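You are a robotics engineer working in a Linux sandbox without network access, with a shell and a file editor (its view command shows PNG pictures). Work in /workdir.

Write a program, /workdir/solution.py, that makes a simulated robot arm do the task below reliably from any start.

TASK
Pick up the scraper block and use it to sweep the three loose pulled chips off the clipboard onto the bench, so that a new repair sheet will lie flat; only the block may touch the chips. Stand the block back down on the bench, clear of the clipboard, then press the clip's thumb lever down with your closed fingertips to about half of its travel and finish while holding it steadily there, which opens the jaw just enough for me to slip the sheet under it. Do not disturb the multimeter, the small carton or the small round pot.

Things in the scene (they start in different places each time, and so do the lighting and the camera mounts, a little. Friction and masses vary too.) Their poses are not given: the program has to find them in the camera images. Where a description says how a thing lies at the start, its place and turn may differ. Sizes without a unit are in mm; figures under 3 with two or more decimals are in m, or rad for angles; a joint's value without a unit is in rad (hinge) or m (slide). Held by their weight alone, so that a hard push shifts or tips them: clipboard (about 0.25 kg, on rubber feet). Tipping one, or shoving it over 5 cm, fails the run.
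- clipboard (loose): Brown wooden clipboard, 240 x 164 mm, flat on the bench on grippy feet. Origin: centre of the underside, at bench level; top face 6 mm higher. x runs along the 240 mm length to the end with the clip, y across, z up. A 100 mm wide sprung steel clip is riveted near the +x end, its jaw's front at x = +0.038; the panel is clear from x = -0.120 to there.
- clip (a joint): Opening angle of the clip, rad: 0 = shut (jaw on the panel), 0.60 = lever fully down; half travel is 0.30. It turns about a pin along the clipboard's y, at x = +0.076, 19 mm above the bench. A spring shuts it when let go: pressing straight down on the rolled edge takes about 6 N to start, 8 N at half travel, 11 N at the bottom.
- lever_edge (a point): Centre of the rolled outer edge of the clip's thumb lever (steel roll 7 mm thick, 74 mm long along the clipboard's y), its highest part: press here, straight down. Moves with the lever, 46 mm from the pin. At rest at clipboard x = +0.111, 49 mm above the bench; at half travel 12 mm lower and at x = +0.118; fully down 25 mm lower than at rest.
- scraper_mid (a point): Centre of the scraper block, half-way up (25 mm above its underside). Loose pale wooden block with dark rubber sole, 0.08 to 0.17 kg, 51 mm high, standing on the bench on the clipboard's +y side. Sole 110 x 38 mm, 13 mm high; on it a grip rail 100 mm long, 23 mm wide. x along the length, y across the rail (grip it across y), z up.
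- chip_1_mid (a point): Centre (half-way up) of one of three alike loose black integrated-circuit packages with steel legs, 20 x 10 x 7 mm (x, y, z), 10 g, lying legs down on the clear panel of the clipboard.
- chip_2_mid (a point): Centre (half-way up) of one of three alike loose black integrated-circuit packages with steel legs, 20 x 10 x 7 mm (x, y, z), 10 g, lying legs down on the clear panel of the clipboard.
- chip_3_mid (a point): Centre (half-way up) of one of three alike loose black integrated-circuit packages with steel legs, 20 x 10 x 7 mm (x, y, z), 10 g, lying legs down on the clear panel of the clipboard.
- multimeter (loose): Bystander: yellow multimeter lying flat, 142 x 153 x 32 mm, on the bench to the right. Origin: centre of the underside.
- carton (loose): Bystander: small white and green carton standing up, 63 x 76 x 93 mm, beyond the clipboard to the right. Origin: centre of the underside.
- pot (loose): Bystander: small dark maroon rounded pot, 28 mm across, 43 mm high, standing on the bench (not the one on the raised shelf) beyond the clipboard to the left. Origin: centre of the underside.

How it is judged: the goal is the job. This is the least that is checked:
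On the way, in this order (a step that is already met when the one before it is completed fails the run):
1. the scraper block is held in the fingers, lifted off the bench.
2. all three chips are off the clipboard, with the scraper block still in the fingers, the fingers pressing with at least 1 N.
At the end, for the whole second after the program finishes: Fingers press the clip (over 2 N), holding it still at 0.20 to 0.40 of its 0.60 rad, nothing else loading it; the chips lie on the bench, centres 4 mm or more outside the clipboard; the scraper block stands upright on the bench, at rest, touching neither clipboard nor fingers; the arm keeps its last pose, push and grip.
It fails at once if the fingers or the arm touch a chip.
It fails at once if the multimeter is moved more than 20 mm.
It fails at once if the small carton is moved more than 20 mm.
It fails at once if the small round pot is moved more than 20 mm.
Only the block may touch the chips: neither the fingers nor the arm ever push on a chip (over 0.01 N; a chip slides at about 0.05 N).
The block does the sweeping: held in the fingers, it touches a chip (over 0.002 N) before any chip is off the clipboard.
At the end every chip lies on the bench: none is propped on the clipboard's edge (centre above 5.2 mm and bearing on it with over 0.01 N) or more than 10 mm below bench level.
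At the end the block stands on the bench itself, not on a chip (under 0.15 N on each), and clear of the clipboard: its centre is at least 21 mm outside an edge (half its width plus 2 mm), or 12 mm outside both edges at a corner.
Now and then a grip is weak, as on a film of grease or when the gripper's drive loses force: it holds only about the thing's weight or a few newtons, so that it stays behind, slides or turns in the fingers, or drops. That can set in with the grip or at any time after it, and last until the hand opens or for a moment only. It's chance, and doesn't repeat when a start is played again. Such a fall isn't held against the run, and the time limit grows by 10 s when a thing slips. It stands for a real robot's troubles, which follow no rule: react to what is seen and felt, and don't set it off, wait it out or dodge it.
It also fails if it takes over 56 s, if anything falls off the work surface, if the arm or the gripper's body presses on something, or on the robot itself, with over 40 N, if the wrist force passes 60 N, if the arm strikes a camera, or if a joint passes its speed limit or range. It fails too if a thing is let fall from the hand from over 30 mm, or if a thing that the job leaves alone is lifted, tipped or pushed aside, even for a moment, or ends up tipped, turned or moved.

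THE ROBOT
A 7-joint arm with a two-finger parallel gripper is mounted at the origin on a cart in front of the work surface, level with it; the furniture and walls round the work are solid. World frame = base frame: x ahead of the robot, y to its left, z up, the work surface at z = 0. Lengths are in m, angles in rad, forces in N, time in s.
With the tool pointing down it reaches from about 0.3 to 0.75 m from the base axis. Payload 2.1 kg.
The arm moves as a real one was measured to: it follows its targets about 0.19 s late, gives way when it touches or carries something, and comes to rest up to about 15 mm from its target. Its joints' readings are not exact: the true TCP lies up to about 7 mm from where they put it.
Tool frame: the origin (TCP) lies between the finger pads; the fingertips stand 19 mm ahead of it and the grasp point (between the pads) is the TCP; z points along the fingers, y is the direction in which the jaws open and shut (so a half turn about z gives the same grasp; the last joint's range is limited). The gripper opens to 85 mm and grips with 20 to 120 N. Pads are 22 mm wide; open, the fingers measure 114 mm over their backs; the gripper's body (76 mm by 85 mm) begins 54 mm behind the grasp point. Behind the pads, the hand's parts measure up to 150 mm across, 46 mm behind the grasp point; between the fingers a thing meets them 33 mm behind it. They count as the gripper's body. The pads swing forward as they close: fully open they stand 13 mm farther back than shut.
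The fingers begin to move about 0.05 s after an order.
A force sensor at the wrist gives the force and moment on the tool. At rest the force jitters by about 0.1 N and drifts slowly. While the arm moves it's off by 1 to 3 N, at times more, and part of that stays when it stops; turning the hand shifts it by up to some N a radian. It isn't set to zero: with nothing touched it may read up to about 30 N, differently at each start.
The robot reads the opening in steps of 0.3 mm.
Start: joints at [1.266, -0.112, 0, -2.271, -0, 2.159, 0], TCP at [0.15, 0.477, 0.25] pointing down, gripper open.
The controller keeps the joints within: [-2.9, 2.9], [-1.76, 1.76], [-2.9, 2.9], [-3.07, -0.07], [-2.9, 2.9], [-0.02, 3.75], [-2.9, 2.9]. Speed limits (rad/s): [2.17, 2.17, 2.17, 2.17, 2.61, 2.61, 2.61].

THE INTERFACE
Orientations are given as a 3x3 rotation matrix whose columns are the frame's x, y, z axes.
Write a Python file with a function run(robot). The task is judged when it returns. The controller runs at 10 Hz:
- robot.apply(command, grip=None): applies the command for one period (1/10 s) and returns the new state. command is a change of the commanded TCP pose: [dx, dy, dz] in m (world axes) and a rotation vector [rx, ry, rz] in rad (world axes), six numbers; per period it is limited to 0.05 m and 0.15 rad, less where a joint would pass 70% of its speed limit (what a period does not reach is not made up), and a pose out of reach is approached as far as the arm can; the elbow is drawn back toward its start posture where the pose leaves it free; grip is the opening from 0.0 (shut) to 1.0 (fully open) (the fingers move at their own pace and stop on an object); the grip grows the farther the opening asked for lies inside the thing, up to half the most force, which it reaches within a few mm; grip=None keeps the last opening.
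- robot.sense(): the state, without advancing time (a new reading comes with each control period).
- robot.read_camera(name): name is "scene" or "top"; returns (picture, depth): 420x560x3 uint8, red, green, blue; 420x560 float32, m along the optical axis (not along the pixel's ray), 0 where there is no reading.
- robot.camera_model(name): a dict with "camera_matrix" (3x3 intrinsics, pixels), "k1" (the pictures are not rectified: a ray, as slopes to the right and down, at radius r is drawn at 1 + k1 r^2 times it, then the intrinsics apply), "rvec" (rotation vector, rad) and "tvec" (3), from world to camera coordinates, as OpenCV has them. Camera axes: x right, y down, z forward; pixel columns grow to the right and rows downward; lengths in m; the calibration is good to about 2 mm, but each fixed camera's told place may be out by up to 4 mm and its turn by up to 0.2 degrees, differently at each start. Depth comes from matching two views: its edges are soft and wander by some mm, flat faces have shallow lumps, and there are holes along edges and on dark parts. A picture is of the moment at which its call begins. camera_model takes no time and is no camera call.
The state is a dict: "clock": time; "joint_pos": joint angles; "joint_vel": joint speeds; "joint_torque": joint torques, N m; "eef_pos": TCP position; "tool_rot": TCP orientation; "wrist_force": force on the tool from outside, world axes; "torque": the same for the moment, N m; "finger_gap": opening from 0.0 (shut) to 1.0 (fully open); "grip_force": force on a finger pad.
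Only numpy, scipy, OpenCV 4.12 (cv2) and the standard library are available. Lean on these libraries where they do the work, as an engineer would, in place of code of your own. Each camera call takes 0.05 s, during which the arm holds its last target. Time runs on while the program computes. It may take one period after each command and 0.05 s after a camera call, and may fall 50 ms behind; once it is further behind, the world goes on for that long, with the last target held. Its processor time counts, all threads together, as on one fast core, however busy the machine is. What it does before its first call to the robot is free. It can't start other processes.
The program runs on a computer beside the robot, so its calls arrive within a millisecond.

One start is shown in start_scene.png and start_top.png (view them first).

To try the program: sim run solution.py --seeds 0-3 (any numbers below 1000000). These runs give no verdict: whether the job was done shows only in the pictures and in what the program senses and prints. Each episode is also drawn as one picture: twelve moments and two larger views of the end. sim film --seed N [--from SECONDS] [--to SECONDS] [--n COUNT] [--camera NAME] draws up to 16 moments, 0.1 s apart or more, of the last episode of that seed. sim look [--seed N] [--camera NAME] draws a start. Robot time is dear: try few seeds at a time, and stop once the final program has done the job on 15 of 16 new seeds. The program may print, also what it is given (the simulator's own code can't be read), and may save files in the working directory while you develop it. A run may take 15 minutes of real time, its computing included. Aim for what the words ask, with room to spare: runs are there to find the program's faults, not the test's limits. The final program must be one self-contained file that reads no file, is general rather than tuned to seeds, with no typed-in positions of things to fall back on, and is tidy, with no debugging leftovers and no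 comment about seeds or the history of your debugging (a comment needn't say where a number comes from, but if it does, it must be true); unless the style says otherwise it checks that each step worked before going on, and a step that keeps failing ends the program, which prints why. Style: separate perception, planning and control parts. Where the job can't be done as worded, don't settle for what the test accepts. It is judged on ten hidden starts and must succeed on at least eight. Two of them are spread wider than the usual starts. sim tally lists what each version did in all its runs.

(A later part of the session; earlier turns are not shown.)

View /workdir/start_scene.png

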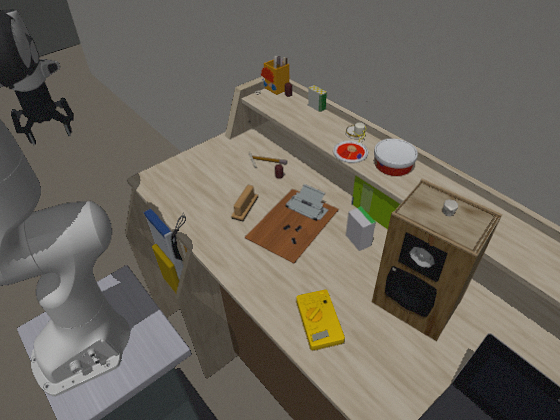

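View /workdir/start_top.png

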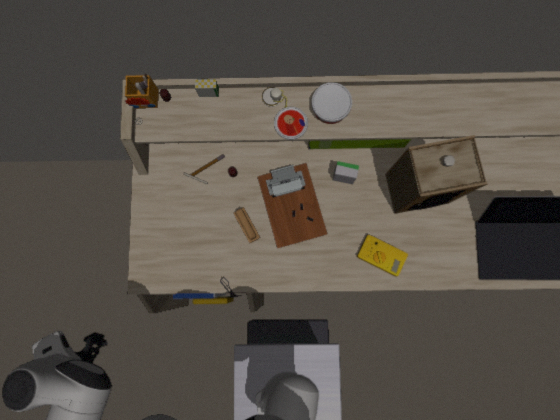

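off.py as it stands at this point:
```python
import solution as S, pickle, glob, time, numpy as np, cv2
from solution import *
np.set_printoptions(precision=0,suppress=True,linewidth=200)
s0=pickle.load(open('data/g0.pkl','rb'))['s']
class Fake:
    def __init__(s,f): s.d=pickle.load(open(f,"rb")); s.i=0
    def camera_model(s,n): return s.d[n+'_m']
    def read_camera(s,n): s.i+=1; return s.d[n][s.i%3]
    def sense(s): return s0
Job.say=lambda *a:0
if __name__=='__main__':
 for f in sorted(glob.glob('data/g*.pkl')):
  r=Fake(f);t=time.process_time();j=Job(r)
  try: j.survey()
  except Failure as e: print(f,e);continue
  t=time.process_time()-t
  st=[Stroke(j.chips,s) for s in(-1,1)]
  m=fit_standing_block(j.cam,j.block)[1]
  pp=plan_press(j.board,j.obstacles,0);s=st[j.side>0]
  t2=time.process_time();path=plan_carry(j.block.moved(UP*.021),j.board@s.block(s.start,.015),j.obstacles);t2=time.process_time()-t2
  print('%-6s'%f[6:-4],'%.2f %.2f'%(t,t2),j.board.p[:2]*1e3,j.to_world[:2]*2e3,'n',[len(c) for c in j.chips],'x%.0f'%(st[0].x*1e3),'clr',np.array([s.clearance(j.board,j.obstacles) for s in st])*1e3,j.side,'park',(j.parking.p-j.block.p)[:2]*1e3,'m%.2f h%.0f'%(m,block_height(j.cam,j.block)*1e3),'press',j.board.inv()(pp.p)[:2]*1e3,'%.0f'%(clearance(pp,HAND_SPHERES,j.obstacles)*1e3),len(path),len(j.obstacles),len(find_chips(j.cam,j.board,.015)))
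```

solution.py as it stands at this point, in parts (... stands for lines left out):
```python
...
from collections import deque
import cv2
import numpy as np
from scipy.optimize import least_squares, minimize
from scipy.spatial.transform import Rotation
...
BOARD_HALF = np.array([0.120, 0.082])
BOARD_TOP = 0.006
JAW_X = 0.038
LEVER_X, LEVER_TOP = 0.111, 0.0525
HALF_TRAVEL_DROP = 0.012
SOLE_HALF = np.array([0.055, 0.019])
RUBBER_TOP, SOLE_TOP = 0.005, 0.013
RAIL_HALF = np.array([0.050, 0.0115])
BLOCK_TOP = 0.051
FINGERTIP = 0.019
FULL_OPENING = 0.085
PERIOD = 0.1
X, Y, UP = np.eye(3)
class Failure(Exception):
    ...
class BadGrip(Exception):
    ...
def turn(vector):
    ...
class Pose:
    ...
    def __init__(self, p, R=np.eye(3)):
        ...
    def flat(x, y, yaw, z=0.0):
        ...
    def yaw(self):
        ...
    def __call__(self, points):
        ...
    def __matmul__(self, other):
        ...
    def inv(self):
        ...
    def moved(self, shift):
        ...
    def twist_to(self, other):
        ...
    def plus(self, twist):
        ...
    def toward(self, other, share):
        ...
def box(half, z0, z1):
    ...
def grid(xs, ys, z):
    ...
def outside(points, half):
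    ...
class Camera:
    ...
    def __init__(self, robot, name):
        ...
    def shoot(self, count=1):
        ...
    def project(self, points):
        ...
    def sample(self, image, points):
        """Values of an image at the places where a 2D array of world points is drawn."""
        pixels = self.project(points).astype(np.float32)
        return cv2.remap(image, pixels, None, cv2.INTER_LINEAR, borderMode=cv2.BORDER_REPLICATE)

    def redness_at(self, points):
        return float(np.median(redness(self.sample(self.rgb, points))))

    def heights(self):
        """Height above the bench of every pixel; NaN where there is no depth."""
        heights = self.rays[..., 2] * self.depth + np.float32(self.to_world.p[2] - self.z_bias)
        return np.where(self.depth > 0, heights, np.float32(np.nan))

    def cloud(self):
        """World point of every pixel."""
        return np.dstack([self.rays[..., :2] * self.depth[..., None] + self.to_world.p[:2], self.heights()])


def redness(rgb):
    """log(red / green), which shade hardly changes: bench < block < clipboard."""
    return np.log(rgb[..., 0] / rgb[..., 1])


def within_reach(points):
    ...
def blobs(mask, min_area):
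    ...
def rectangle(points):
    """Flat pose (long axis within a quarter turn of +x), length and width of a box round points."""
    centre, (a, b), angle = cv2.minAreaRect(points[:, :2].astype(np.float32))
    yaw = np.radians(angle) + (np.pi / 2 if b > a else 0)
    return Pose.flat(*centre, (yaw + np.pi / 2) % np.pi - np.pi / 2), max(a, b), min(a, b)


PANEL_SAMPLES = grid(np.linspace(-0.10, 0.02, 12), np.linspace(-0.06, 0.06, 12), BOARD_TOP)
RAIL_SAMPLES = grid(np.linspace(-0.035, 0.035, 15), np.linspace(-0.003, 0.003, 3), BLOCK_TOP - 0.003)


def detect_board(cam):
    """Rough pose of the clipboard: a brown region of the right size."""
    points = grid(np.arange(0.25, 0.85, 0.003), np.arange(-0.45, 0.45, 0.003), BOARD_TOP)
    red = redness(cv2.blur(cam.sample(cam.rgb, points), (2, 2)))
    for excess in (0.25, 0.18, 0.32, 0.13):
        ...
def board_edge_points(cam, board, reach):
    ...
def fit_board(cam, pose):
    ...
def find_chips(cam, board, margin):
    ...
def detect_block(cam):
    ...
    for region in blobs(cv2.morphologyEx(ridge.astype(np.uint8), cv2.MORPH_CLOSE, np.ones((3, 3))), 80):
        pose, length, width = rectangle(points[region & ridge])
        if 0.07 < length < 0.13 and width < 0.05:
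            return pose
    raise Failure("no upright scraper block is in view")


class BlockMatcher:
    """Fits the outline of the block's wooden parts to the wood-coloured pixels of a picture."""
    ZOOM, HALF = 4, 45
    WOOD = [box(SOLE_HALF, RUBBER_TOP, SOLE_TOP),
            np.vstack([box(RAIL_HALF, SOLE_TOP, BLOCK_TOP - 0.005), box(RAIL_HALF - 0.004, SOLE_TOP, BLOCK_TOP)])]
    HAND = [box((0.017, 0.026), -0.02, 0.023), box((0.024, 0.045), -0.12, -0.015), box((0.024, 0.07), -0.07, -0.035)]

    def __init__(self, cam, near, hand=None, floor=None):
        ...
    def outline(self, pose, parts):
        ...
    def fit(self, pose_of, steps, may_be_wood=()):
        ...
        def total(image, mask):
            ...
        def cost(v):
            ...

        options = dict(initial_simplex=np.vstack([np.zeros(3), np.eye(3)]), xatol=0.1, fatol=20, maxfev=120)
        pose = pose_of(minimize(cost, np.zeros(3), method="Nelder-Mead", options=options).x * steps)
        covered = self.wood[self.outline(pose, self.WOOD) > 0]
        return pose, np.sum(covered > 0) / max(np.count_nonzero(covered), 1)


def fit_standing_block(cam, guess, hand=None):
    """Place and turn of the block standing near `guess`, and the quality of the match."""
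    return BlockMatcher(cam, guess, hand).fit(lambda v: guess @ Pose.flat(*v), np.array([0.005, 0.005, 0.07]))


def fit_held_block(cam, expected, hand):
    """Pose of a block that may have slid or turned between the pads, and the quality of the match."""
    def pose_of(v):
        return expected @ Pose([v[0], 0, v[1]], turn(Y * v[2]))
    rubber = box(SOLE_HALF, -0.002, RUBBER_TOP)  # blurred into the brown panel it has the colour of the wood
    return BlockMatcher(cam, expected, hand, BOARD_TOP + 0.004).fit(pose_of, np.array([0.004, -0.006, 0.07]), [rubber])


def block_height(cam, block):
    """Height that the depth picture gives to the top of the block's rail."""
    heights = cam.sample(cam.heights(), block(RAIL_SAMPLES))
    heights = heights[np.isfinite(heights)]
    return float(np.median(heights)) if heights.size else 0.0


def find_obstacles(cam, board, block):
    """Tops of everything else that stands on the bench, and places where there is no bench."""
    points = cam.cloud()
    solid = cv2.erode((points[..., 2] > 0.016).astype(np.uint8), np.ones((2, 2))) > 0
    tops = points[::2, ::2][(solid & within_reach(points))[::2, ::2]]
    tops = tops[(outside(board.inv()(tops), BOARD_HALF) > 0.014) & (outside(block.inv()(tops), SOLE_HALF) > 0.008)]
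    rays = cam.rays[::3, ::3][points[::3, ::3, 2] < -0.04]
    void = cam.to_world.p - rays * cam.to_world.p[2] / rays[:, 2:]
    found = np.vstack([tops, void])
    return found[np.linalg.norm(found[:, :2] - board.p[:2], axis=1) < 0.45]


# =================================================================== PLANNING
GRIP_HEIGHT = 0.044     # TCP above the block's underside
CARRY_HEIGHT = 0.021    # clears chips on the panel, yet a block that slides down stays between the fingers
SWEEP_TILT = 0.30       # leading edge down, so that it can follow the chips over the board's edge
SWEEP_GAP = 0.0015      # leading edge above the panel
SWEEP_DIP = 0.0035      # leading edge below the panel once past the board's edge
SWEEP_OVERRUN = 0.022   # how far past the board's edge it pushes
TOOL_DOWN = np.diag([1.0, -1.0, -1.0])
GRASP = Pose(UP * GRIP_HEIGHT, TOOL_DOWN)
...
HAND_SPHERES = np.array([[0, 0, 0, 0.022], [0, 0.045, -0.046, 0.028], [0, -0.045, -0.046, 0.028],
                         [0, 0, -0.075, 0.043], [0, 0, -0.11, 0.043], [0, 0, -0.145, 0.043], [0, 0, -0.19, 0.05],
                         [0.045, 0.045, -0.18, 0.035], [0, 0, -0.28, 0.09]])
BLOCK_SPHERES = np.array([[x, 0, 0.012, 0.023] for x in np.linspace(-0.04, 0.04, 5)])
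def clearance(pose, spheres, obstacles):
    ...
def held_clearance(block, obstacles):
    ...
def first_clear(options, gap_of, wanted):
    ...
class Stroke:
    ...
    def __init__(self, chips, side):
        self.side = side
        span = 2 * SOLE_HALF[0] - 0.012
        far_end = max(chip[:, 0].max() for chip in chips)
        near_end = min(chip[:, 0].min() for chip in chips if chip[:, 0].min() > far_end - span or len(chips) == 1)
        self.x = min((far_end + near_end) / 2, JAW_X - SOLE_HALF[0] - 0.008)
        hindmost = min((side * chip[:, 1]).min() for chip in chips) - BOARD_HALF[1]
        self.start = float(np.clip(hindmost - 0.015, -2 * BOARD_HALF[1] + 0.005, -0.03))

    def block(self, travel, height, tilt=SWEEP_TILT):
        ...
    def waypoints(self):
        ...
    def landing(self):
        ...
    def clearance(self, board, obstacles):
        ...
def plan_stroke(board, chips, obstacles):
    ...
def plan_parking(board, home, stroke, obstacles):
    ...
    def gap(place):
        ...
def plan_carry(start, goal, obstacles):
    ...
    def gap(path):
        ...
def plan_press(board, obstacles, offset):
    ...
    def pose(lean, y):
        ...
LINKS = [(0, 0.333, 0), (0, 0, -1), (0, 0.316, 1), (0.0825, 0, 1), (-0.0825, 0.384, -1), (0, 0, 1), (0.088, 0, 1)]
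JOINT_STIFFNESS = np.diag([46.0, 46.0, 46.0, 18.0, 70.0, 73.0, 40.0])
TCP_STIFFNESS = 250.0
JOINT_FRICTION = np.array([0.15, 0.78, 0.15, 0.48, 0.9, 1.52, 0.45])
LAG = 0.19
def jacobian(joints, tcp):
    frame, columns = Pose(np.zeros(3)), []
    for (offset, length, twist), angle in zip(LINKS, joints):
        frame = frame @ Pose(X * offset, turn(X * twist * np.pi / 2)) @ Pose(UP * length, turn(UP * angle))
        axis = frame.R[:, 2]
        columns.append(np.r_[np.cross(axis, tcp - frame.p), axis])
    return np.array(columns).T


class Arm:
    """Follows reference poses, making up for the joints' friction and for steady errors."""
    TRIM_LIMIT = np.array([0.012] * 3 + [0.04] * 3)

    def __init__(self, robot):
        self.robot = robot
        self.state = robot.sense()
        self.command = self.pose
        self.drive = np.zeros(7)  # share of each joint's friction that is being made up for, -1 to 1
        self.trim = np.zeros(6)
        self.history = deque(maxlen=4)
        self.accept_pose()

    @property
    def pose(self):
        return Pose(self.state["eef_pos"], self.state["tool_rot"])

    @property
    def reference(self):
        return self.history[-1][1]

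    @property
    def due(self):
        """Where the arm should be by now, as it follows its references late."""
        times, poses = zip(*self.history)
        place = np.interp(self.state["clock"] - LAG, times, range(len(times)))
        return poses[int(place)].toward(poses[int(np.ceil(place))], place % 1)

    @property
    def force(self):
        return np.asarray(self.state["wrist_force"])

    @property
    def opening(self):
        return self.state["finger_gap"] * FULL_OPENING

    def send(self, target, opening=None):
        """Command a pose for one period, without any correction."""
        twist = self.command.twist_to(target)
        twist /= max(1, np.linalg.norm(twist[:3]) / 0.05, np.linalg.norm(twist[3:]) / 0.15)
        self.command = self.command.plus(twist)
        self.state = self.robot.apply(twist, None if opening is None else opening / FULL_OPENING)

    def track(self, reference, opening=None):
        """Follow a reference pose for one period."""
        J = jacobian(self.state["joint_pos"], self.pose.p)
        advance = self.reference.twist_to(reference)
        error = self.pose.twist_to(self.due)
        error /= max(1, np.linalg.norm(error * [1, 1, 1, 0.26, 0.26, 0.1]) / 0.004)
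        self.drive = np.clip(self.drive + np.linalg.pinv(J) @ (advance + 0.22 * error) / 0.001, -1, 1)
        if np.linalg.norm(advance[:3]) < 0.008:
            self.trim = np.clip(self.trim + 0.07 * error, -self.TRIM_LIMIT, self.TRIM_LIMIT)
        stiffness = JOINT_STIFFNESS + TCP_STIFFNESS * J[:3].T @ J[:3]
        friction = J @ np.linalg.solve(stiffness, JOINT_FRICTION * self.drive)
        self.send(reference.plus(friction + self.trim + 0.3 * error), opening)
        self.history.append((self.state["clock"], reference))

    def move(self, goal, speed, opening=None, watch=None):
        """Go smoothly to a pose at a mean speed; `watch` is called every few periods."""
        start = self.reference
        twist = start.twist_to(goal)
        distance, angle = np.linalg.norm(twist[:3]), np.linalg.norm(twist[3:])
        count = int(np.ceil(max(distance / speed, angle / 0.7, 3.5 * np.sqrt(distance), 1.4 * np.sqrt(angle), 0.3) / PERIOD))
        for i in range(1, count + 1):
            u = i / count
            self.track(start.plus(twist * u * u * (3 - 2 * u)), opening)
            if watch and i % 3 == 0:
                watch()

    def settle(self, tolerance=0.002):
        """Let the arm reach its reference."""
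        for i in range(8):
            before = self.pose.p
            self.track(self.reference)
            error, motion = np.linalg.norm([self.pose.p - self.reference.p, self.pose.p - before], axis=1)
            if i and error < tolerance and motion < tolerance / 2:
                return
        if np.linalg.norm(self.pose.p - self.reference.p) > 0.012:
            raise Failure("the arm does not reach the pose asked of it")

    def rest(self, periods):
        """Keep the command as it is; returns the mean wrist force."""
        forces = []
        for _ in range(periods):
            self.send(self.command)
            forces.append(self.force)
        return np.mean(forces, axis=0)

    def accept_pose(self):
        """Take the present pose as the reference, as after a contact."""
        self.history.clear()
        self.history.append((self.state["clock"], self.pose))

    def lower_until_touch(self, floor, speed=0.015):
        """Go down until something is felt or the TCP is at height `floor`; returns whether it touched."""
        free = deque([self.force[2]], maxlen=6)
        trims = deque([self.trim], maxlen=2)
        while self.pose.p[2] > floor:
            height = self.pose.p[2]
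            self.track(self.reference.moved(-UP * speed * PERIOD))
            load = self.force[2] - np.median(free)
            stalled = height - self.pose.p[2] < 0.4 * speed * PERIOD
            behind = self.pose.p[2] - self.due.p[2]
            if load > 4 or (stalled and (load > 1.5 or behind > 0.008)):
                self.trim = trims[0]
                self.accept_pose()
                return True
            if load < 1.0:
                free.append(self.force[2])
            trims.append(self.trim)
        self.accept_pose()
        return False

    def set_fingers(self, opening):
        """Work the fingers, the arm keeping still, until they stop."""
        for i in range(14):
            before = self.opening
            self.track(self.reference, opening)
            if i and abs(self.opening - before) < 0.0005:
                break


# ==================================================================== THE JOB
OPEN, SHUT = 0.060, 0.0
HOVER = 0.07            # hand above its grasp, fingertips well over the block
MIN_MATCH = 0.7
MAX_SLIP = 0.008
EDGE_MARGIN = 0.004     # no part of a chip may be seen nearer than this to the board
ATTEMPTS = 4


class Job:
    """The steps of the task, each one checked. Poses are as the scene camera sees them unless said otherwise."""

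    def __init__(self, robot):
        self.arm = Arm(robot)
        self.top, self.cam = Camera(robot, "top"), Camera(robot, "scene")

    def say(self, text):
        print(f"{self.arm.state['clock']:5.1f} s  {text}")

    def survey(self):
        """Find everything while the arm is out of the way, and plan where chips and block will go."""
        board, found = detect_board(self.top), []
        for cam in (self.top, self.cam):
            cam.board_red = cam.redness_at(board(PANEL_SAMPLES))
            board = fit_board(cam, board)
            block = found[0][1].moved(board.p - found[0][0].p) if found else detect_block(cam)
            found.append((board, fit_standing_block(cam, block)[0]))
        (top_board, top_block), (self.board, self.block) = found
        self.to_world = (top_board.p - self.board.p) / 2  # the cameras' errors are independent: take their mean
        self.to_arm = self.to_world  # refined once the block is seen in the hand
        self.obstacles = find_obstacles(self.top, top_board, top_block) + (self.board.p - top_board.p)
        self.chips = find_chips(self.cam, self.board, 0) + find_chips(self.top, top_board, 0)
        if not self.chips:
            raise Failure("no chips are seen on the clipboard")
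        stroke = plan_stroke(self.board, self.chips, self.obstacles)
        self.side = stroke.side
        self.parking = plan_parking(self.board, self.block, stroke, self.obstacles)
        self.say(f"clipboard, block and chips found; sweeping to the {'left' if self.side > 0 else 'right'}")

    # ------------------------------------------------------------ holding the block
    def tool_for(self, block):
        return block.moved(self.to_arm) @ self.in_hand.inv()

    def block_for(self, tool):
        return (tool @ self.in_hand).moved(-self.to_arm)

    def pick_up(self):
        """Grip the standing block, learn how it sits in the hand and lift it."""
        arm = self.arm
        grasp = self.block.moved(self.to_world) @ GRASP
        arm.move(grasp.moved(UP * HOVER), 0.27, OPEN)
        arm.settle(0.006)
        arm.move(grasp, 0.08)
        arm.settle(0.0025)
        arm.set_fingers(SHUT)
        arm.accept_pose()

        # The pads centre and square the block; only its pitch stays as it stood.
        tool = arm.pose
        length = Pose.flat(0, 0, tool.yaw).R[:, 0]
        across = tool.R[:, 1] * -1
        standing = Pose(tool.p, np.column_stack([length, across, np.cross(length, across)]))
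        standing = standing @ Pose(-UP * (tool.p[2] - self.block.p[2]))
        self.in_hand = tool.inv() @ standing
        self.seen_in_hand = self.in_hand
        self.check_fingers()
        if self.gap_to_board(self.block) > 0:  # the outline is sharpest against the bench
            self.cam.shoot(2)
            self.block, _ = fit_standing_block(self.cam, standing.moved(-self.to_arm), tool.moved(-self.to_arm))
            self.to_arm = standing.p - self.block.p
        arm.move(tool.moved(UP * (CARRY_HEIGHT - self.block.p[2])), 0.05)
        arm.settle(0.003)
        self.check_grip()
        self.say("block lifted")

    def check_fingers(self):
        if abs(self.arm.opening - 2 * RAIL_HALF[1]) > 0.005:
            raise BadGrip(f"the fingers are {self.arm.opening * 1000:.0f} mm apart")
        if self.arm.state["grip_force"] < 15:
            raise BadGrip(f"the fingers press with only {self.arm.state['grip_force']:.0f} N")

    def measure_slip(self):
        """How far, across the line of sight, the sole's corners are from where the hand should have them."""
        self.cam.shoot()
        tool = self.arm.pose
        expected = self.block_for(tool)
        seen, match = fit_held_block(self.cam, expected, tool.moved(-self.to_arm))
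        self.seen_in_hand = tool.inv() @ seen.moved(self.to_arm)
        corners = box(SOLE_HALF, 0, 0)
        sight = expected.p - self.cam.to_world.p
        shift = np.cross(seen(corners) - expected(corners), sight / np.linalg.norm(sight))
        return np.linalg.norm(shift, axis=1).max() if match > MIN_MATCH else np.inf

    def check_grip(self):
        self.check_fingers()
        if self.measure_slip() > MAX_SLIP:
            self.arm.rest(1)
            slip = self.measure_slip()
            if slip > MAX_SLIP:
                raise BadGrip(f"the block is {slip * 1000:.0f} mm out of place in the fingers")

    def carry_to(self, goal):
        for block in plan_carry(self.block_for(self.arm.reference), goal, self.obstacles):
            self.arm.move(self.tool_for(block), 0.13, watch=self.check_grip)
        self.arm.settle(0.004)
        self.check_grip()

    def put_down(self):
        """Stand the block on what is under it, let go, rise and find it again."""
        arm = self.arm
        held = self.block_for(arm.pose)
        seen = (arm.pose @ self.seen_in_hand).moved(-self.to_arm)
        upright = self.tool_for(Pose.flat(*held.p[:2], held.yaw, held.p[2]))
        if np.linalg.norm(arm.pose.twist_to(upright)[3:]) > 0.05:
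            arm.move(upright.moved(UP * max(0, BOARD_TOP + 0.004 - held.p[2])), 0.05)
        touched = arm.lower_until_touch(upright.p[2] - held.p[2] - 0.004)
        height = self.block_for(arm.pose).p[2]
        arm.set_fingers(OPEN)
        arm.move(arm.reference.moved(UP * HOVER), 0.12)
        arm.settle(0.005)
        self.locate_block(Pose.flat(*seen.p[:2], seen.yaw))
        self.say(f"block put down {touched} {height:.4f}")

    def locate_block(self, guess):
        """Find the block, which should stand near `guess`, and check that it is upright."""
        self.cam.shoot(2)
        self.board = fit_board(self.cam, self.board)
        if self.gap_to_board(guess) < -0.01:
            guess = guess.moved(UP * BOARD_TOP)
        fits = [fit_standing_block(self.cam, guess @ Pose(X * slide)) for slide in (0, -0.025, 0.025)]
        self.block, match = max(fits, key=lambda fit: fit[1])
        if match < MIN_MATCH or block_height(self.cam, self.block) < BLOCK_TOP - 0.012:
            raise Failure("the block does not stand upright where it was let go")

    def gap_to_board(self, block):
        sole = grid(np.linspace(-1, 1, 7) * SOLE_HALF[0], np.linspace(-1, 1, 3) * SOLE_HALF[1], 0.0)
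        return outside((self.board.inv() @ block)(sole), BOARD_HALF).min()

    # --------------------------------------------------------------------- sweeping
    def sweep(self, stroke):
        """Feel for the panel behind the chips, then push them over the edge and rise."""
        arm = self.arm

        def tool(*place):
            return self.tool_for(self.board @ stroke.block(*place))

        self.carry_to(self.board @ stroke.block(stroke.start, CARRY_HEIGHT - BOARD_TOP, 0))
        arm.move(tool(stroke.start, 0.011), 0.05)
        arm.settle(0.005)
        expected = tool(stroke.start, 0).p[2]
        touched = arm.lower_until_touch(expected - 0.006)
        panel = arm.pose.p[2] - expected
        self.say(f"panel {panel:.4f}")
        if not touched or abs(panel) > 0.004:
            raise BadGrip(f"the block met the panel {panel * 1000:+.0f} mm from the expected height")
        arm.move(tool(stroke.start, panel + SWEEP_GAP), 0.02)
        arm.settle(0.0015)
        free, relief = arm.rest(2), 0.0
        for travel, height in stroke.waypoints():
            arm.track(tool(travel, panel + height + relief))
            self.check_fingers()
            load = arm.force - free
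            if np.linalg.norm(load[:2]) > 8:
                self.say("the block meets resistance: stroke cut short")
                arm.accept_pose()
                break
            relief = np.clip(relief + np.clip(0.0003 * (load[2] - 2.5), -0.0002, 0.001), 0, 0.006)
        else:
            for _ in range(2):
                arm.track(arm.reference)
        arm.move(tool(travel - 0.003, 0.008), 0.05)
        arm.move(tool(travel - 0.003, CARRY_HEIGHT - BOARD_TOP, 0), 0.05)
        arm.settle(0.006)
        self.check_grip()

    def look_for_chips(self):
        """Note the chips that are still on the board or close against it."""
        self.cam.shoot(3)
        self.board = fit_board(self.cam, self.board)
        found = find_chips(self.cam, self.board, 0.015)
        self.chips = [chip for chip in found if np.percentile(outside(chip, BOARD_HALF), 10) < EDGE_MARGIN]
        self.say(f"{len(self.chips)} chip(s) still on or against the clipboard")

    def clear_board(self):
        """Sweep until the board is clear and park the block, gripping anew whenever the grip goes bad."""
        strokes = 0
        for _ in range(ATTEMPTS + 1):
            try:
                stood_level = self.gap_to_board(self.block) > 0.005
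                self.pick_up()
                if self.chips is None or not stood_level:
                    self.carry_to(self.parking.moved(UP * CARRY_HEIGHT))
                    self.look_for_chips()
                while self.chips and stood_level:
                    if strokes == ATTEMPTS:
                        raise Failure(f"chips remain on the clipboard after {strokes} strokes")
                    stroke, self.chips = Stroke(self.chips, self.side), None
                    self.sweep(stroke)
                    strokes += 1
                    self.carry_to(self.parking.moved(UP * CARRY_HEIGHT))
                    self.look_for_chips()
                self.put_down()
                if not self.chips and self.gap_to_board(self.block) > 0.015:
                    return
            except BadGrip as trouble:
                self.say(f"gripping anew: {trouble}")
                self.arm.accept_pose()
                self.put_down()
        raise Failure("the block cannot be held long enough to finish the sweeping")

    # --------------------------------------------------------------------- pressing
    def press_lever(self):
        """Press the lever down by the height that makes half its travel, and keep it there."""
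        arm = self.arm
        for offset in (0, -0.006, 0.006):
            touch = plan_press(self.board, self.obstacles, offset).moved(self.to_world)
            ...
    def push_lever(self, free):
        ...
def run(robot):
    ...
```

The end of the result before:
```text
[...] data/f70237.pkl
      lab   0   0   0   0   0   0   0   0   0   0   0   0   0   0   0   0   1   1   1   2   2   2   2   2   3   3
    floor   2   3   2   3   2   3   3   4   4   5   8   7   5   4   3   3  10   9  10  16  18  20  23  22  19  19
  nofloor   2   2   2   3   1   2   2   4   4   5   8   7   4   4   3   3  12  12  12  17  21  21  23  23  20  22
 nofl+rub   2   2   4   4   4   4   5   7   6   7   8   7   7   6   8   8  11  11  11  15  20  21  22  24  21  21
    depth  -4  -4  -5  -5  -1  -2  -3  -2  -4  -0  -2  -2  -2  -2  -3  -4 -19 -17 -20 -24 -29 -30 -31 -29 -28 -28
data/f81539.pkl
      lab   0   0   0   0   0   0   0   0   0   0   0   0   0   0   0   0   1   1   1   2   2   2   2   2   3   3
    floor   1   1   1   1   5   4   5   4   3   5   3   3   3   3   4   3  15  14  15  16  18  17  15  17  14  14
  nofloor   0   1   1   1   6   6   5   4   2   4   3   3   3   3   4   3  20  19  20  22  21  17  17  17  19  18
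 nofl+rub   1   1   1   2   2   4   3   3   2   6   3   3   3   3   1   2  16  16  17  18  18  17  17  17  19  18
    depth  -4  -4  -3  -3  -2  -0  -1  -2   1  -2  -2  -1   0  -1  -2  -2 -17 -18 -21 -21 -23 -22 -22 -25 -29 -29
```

```bash
cd /workdir; python3 - <<'E'
s=open('solution.py').read()
def rep(a,b):
    global s
    assert s.count(a)==1,a
    s=s.replace(a,b)
def cut(a,b,new):
    global s
    i=s.index(a);j=s.index(b,i);s=s[:i]+new+s[j:]
cut("class BlockMatcher:","def find_obstacles",'''BLOCK_WOOD = [box(SOLE_HALF, RUBBER_TOP, SOLE_TOP),
              np.vstack([box(RAIL_HALF, SOLE_TOP, BLOCK_TOP - 0.005), box(RAIL_HALF - 0.004, SOLE_TOP, BLOCK_TOP)])]
HAND_PARTS = [box((0.017, 0.026), -0.02, 0.023), box((0.024, 0.045), -0.12, -0.015), box((0.024, 0.07), -0.07, -0.035)]


def fit_block(cam, guess, hand=None):
    """Fit the standing block's outline to the wood-coloured pixels near `guess`, bar those the hand hides.

    Returns its pose and the share of its visible outline that has the colour of wood.
    """
    zoom, half = 4, 45
    centre = cam.project(guess(UP * BLOCK_TOP / 2))
    patch = cv2.resize(cv2.getRectSubPix(cam.rgb, (2 * half + 1,) * 2, tuple(centre)), None, fx=zoom, fy=zoom)
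    share = (redness(patch) - cam.bench_reddest) / (cam.board_red - cam.bench_reddest)
    wood = np.interp(share, [0, 0.28, 0.6, 0.95], [-1, 1, 1, -1]).astype(np.float32)

    def outline(pose, parts):
        mask = np.zeros(wood.shape, np.uint8)
        for part in parts:
            pixels = (cam.project(pose(part)) - centre + half + 0.5) * zoom - 0.5
            cv2.fillConvexPoly(mask, cv2.convexHull(np.rint(pixels * 16).astype(np.int32)), 1, shift=4)
        return mask

    def pose_of(v):
        return guess @ Pose.flat(*v * [0.005, 0.005, 0.07])

    def cost(v):
        mask = outline(pose_of(v), BLOCK_WOOD)
        return 6 * v @ v - cv2.mean(wood, mask)[0] * cv2.countNonZero(mask)  # in a tie, keep near the guess

    if hand is not None:
        surely_wood = (wood > 0) & (patch[..., 2] < 0.8 * patch[..., 0] - 8)
        wood[(outline(hand, HAND_PARTS) > 0) & ~surely_wood] = 0
    options = dict(initial_simplex=np.vstack([np.zeros(3), np.eye(3)]), xatol=0.05, fatol=20, maxfev=150)
    pose = pose_of(minimize(cost, np.zeros(3), method="Nelder-Mead", options=options).x)
    covered = wood[outline(pose, BLOCK_WOOD) > 0]
    return pose, np.sum(covered > 0) / max(np.count_nonzero(covered), 1)


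def rail_offset(cam, block):
    """How much higher than the pose `block` has it the rail's near end is seen; the hand never hides that end."""
    column, row = cam.project(block([-0.04, 0, BLOCK_TOP])).astype(int)
    points = block.inv()(cam.cloud(np.s_[max(row - 30, 0):row + 30, max(column - 30, 0):column + 30]))
    near_end = (np.abs(points[..., 0] + 0.044) < 0.022) & (np.abs(points[..., 1]) < 0.02) & (points[..., 2] < 0.085)
    highest = np.sort(points[near_end][:, 2])[-25:-5]
    return float(highest.mean() if highest.size else 0) + 0.0015 - BLOCK_TOP  # depth rounds off the rail's top


''')
cut("    def heights(self):","def redness(rgb)",'''    def cloud(self, window=np.s_[:, :]):
        """World point of every pixel in a window; NaN where there is no depth."""
        depth = np.where(self.depth[window] > 0, self.depth[window], np.nan)
        return self.rays[window] * depth[..., None] + (self.to_world.p - UP * self.z_bias).astype(np.float32)


''')
rep("RAIL_SAMPLES = grid(np.linspace(-0.035, 0.035, 15), np.linspace(-0.003, 0.003, 3), BLOCK_TOP - 0.003)\n","")
s=s.replace("fit_standing_block","fit_block")
rep("GRIP_HEIGHT = 0.044","GRIP_HEIGHT = 0.041")
rep("CARRY_HEIGHT = 0.021","CARRY_HEIGHT = 0.019")
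rep('''        span = 2 * SOLE_HALF[0] - 0.012
        far_end = max(chip[:, 0].max() for chip in chips)
        near_end = min(chip[:, 0].min() for chip in chips if chip[:, 0].min() > far_end - span or len(chips) == 1)
        self.x = min((far_end + near_end) / 2, JAW_X - SOLE_HALF[0] - 0.008)
        hindmost = min((side * chip[:, 1]).min() for chip in chips) - BOARD_HALF[1]
''','''        xs, ys = np.vstack(chips).T
        near_end = max(xs.min(), xs.max() - 2 * SOLE_HALF[0] + 0.01)  # chips out of this span need a later stroke
        self.x = min((near_end + xs.max()) / 2, JAW_X - SOLE_HALF[0] - 0.008)
        hindmost = (side * ys).min() - BOARD_HALF[1]
''')
rep("`watch` is called every few periods","`watch` is called every other period")
rep("i % 3 == 0","i % 2 == 0")
cut("    def pick_up(self):","    def gap_to_board",'''    def pick_up(self):
        """Grip the standing block, learn how it sits in the hand and lift it."""
        arm = self.arm
        grasp = self.block.moved(self.to_world) @ GRASP
        arm.move(grasp.moved(UP * HOVER), 0.27, OPEN)
        arm.settle(0.006)
        arm.move(grasp, 0.08)
        arm.settle(0.0025)
        arm.set_fingers(SHUT)
        arm.accept_pose()

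        # The pads centre and square the block; only its pitch stays as it stood.
        tool = arm.pose
        along, across = turn(UP * tool.yaw)[:, 0], -tool.R[:, 1]
        standing = Pose(tool.p, np.column_stack([along, across, np.cross(along, across)]))
        standing = standing @ Pose(UP * (self.block.p[2] - tool.p[2]))
        self.cam.shoot(2)
        if self.stands_on_bench():
            seen, _ = fit_block(self.cam, standing.moved(-self.to_arm), tool.moved(-self.to_arm))
            self.to_arm = standing.p - seen.p
        else:
            standing = standing.moved(UP * np.clip(rail_offset(self.cam, standing.moved(-self.to_arm)), -0.006, 0.007))
        self.in_hand = tool.inv() @ standing
        self.check_fingers()
        arm.move(tool.moved(UP * (CARRY_HEIGHT - min(standing.p[2], BOARD_TOP))), 0.05)
        arm.settle(0.003)
        self.check_grip()
        self.say("block lifted")

    def check_fingers(self):
        if abs(self.arm.opening - 2 * RAIL_HALF[1]) > 0.005:
            raise BadGrip(f"the fingers are {self.arm.opening * 1000:.0f} mm apart")
        if self.arm.state["grip_force"] < 15:
            raise BadGrip(f"the fingers press with only {self.arm.state['grip_force']:.0f} N")

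    def measure_slip(self):
        self.cam.shoot()
        return rail_offset(self.cam, self.block_for(self.arm.pose))

    def check_grip(self):
        """Feel and see that the block is where it was gripped; a doubtful picture is taken again."""
        self.check_fingers()
        if abs(self.measure_slip()) > MAX_SLIP and abs(slip := self.measure_slip()) > MAX_SLIP:
            raise BadGrip(f"the block has moved {slip * 1000:+.0f} mm in the fingers")

    def carry_to(self, goal):
        for block in plan_carry(self.block_for(self.arm.reference), goal, self.obstacles):
            self.arm.move(self.tool_for(block), 0.13, watch=self.check_grip)
        self.arm.settle(0.004)
        self.check_grip()

    def put_down(self):
        """Stand the block on what is under it, let go, rise and find it again."""
        arm = self.arm
        held = self.block_for(arm.reference)
        upright = self.tool_for(Pose.flat(*held.p[:2], held.yaw, held.p[2]))
        if np.linalg.norm(arm.reference.twist_to(upright)[3:]) > 0.05:
            arm.move(upright.moved(UP * max(0, BOARD_TOP + 0.004 - held.p[2])), 0.05)
            arm.settle(0.005)
        support = BOARD_TOP if outside(self.board.inv()(held.p), BOARD_HALF) < 0.008 else 0
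        arm.lower_until_touch(upright.p[2] - held.p[2] + support - 0.003, 0.02)
        arm.set_fingers(OPEN)
        arm.move(arm.reference.moved(UP * HOVER), 0.12)
        arm.settle(0.006)
        self.locate_block(Pose.flat(*held.p[:2], held.yaw, support))
        self.say("block put down")

    def locate_block(self, guess):
        """Find the block, which should stand near `guess`, and check that it is upright."""
        self.cam.shoot(2)
        self.board = fit_board(self.cam, self.board)
        for shift in (0 * X, 0.025 * Y, -0.025 * Y, 0.03 * X, -0.03 * X, 0.06 * Y, -0.06 * Y):
            self.block, match = fit_block(self.cam, guess @ Pose(shift))
            if match > MIN_MATCH and abs(rail_offset(self.cam, self.block)) < 0.011:
                return
        raise Failure("the block does not stand upright where it was let go")

    def stands_on_bench(self):
        return self.gap_to_board(self.block) > 0.005

''')
rep("MIN_MATCH = 0.7","MIN_MATCH = 0.8")
rep('''        self.say(f"panel {panel:.4f}")\n''','')
cut("    def clear_board(self):","    # --------------------------------------------------------------------- pressing",'''    def sweep_and_park(self):
        """With one grip: sweep until the board is clear, then stand the block at its parking place.

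        A block taken from anywhere but the bare bench may sit askew in the hand, so it is only parked.
        """
        square = self.stands_on_bench()
        self.pick_up()
        while True:
            if square and self.chips:
                if self.strokes == ATTEMPTS:
                    raise Failure(f"chips remain on the clipboard after {self.strokes} strokes")
                stroke, self.chips = Stroke(self.chips, self.side), None
                self.sweep(stroke)
                self.strokes += 1
            self.carry_to(self.parking.moved(UP * CARRY_HEIGHT))
            self.look_for_chips()
            if not (square and self.chips):
                break
        self.put_down()

    def clear_board(self):
        """Get the chips off and the block parked, gripping anew whenever the grip goes bad."""
        for _ in range(ATTEMPTS + 1):
            try:
                self.sweep_and_park()
                if not self.chips and self.gap_to_board(self.block) > 0.015:
                    return
            except BadGrip as trouble:
                self.say(f"gripping anew: {trouble}")
                self.arm.accept_pose()
                self.arm.settle(0.005)
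                self.put_down()
        raise Failure("the block cannot be held long enough to finish the sweeping")

''')
rep('''Camera(robot, "scene")
''','''Camera(robot, "scene")
        self.strokes = 0
''')
open('solution.py','w').write(s)
o=open('off.py').read().replace("fit_standing_block","fit_block").replace("block_height","rail_offset");open('off.py','w').write(o)
E
python3 off.py | grep -o 'm[01]\.[0-9]* h[-0-9]*' | tr '\n' ' '
echo "RIG={31029:(6.7,99),42247:(9.5,.25)}" > patch.py
sim run dev.py --seeds 0,1,21,24,9,26 | tee last.txt | grep -v drawn; python3 endv.py $(awk '/key/{print $2}' last.txt)
```

View /workdir/o.png

```text
m0.98 h-0 m0.97 h-0 m0.97 h0 m0.95 h-3 m0.97 h-0 m0.99 h-2 m0.97 h1 m0.96 h2 m0.95 h-3 m0.93 h-1 m0.91 h1 m0.97 h-4 m0.97 h-4 m0.97 h-0 m0.97 h1 m0.97 h-3 m0.96 h-2 m0.96 h-1 m0.95 h-2 m0.96 h-1 m0.97 h0 m0.96 h-1 m0.93 h-3 m0.98 h-1 m0.96 h1 m0.97 h-4 m0.93 h-0 m0.99 h-5 seed 0: ran (38.15 s)
  peaks (forces smoothed over 0.04 s; joint_speed as a share of its limit): {'wrist_N': 9.35, 'joint_speed': 0.39}
  printed:
      0.0 s  clipboard, block and chips found; sweeping to the right
      6.1 s  gripping anew: the fingers press with only 9 N
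    RIG slack at 6.7
      9.5 s  block put down
     12.9 s  block lifted
     26.2 s  0 chip(s) still on or against the clipboard
     29.4 s  block put down
     36.7 s  lever 12.1 mm down under 9.3 N
     36.7 s  done
    key 31029 slip mm 3.9 1.7 -0.2 0.2 2.6 0.9 -1.8 0.6 0.3 2.2 1.9 2.7 -1.0 0.8 2.2 -0.8 0.2 1.0 -1.3 2.4 1.8
    to_world [1.9 0.1 0. ] to_arm [ 1.9  0.3 -0. ]
seed 1: ran (30.4 s, 0.05 s of it while the program computed)
  peaks (forces smoothed over 0.04 s; joint_speed as a share of its limit): {'wrist_N': 9.24, 'joint_speed': 0.33}
  printed:
      0.0 s  clipboard, block and chips found; sweeping to the right
      5.8 s  block lifted
    RIG slack at 9.55
     18.6 s  0 chip(s) still on or against the clipboard
     21.6 s  block put down
     28.9 s  lever 12.2 mm down under 9.0 N
     28.9 s  done
    key 42247 slip mm -1.4 -1.9 -0.5 -1.0 1.0 0.8 0.8 2.7 0.5 -2.0 -0.8 -3.9 -1.2 -1.8 -0.1 -0.3 -1.7 -4.0 -1.4
    to_world [-1.4  3.2  0. ] to_arm [ 0.5  1.3 -0. ]
seed 21: ran (31.51 s, 0.06 s of it while the program computed)
  peaks (forces smoothed over 0.04 s; joint_speed as a share of its limit): {'wrist_N': 9.03, 'joint_speed': 0.33}
  printed:
      0.0 s  clipboard, block and chips found; sweeping to the right
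      6.4 s  block lifted
     19.6 s  0 chip(s) still on or against the clipboard
     22.8 s  block put down
     30.1 s  lever 12.2 mm down under 8.9 N
     30.1 s  done
    key 17540 slip mm -2.6 -2.6 -2.5 -2.3 -0.7 -1.1 -2.3 0.0 2.7 0.9 -0.2 0.7 2.0 -0.1 0.7 0.8 -1.7 1.4 1.1 -1.6 -0.8
    to_world [0.3 0.  0. ] to_arm [-0.1 -5.6  0. ]
seed 24: ran (31.06 s, 0.06 s of it while the program computed)
  peaks (forces smoothed over 0.04 s; joint_speed as a share of its limit): {'wrist_N': 8.73, 'joint_speed': 0.33}
  printed:
      0.0 s  clipboard, block and chips found; sweeping to the right
      6.1 s  block lifted
     19.0 s  0 chip(s) still on or against the clipboard
     22.2 s  block put down
     29.6 s  lever 12.2 mm down under 8.5 N
     29.6 s  done
    key 70237 slip mm -2.6 -2.3 -2.5 -1.4 -5.2 -3.9 -1.8 -0.1 1.4 -0.6 0.6 -0.1 -1.9 0.2 0.4 -3.6 -4.7 -4.2 -2.6 -1.8
    to_world [1.3 5.  0. ] to_arm [3.9 9.3 0. ]
seed 9: ran (32.22 s, 0.07 s of it while the program computed)
  peaks (forces smoothed over 0.04 s; joint_speed as a share of its limit): {'wrist_N': 9.21, 'joint_speed': 0.31}
  printed:
      0.0 s  clipboard, block and chips found; sweeping to the right
      6.0 s  block lifted
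     20.3 s  0 chip(s) still on or against the clipboard
     23.5 s  block put down
     30.8 s  lever 12.2 mm down under 9.1 N
     30.8 s  done
    key 45437 slip mm 0.4 1.4 2.3 1.3 -1.1 -1.8 -0.6 -0.6 2.6 2.0 3.8 2.4 0.2 1.3 1.2 -2.3 -0.1 -0.4 -0.4 -2.0 0.4 0.4 2.0
    to_world [ 3.4 -1.3  0. ] to_arm [ 5.8 -3.4 -0. ]
seed 26: ran (31.91 s, 0.11 s of it while the program computed)
  peaks (forces smoothed over 0.04 s; joint_speed as a share of its limit): {'wrist_N': 9.41, 'joint_speed': 0.53}
  printed:
      0.0 s  clipboard, block and chips found; sweeping to the left
      6.0 s  block lifted
     20.1 s  0 chip(s) still on or against the clipboard
     23.2 s  block put down
     30.5 s  lever 12.0 mm down under 9.1 N
     30.5 s  done
    key 57566 slip mm -2.0 -1.1 1.0 -0.1 -0.9 -0.3 0.3 1.7 -0.4 0.2 1.7 0.9 0.3 -0.2 -0.9 -1.3 0.4 -0.3 1.7 -0.1
    to_world [0.8 0.9 0. ] to_arm [1.8 0.8 0. ]
6 run
31029 F [ 1.6  0.8 -9.3] contact x mm 1.4 touch z 74.2 tip in board [119.   1.  62.]
42247 F [ 1.6 -0.1 -9. ] contact x mm -0.3 touch z 74.0 tip in board [120.   1.  62.]
17540 F [ 1.9  0.4 -8.7] contact x mm -3.1 touch z 74.5 tip in board [118.   0.  62.]
70237 F [ 1.1 -0.1 -8.5] contact x mm 4.6 touch z 73.3 tip in board [117.   0.  61.]
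45437 F [ 1.3  0.2 -9.1] contact x mm 2.3 touch z 74.4 tip in board [120.   1.  62.]
57566 F [ 1.7 -1.  -9. ] contact x mm 5.3 touch z 73.6 tip in board [120.   2.  62.]
```

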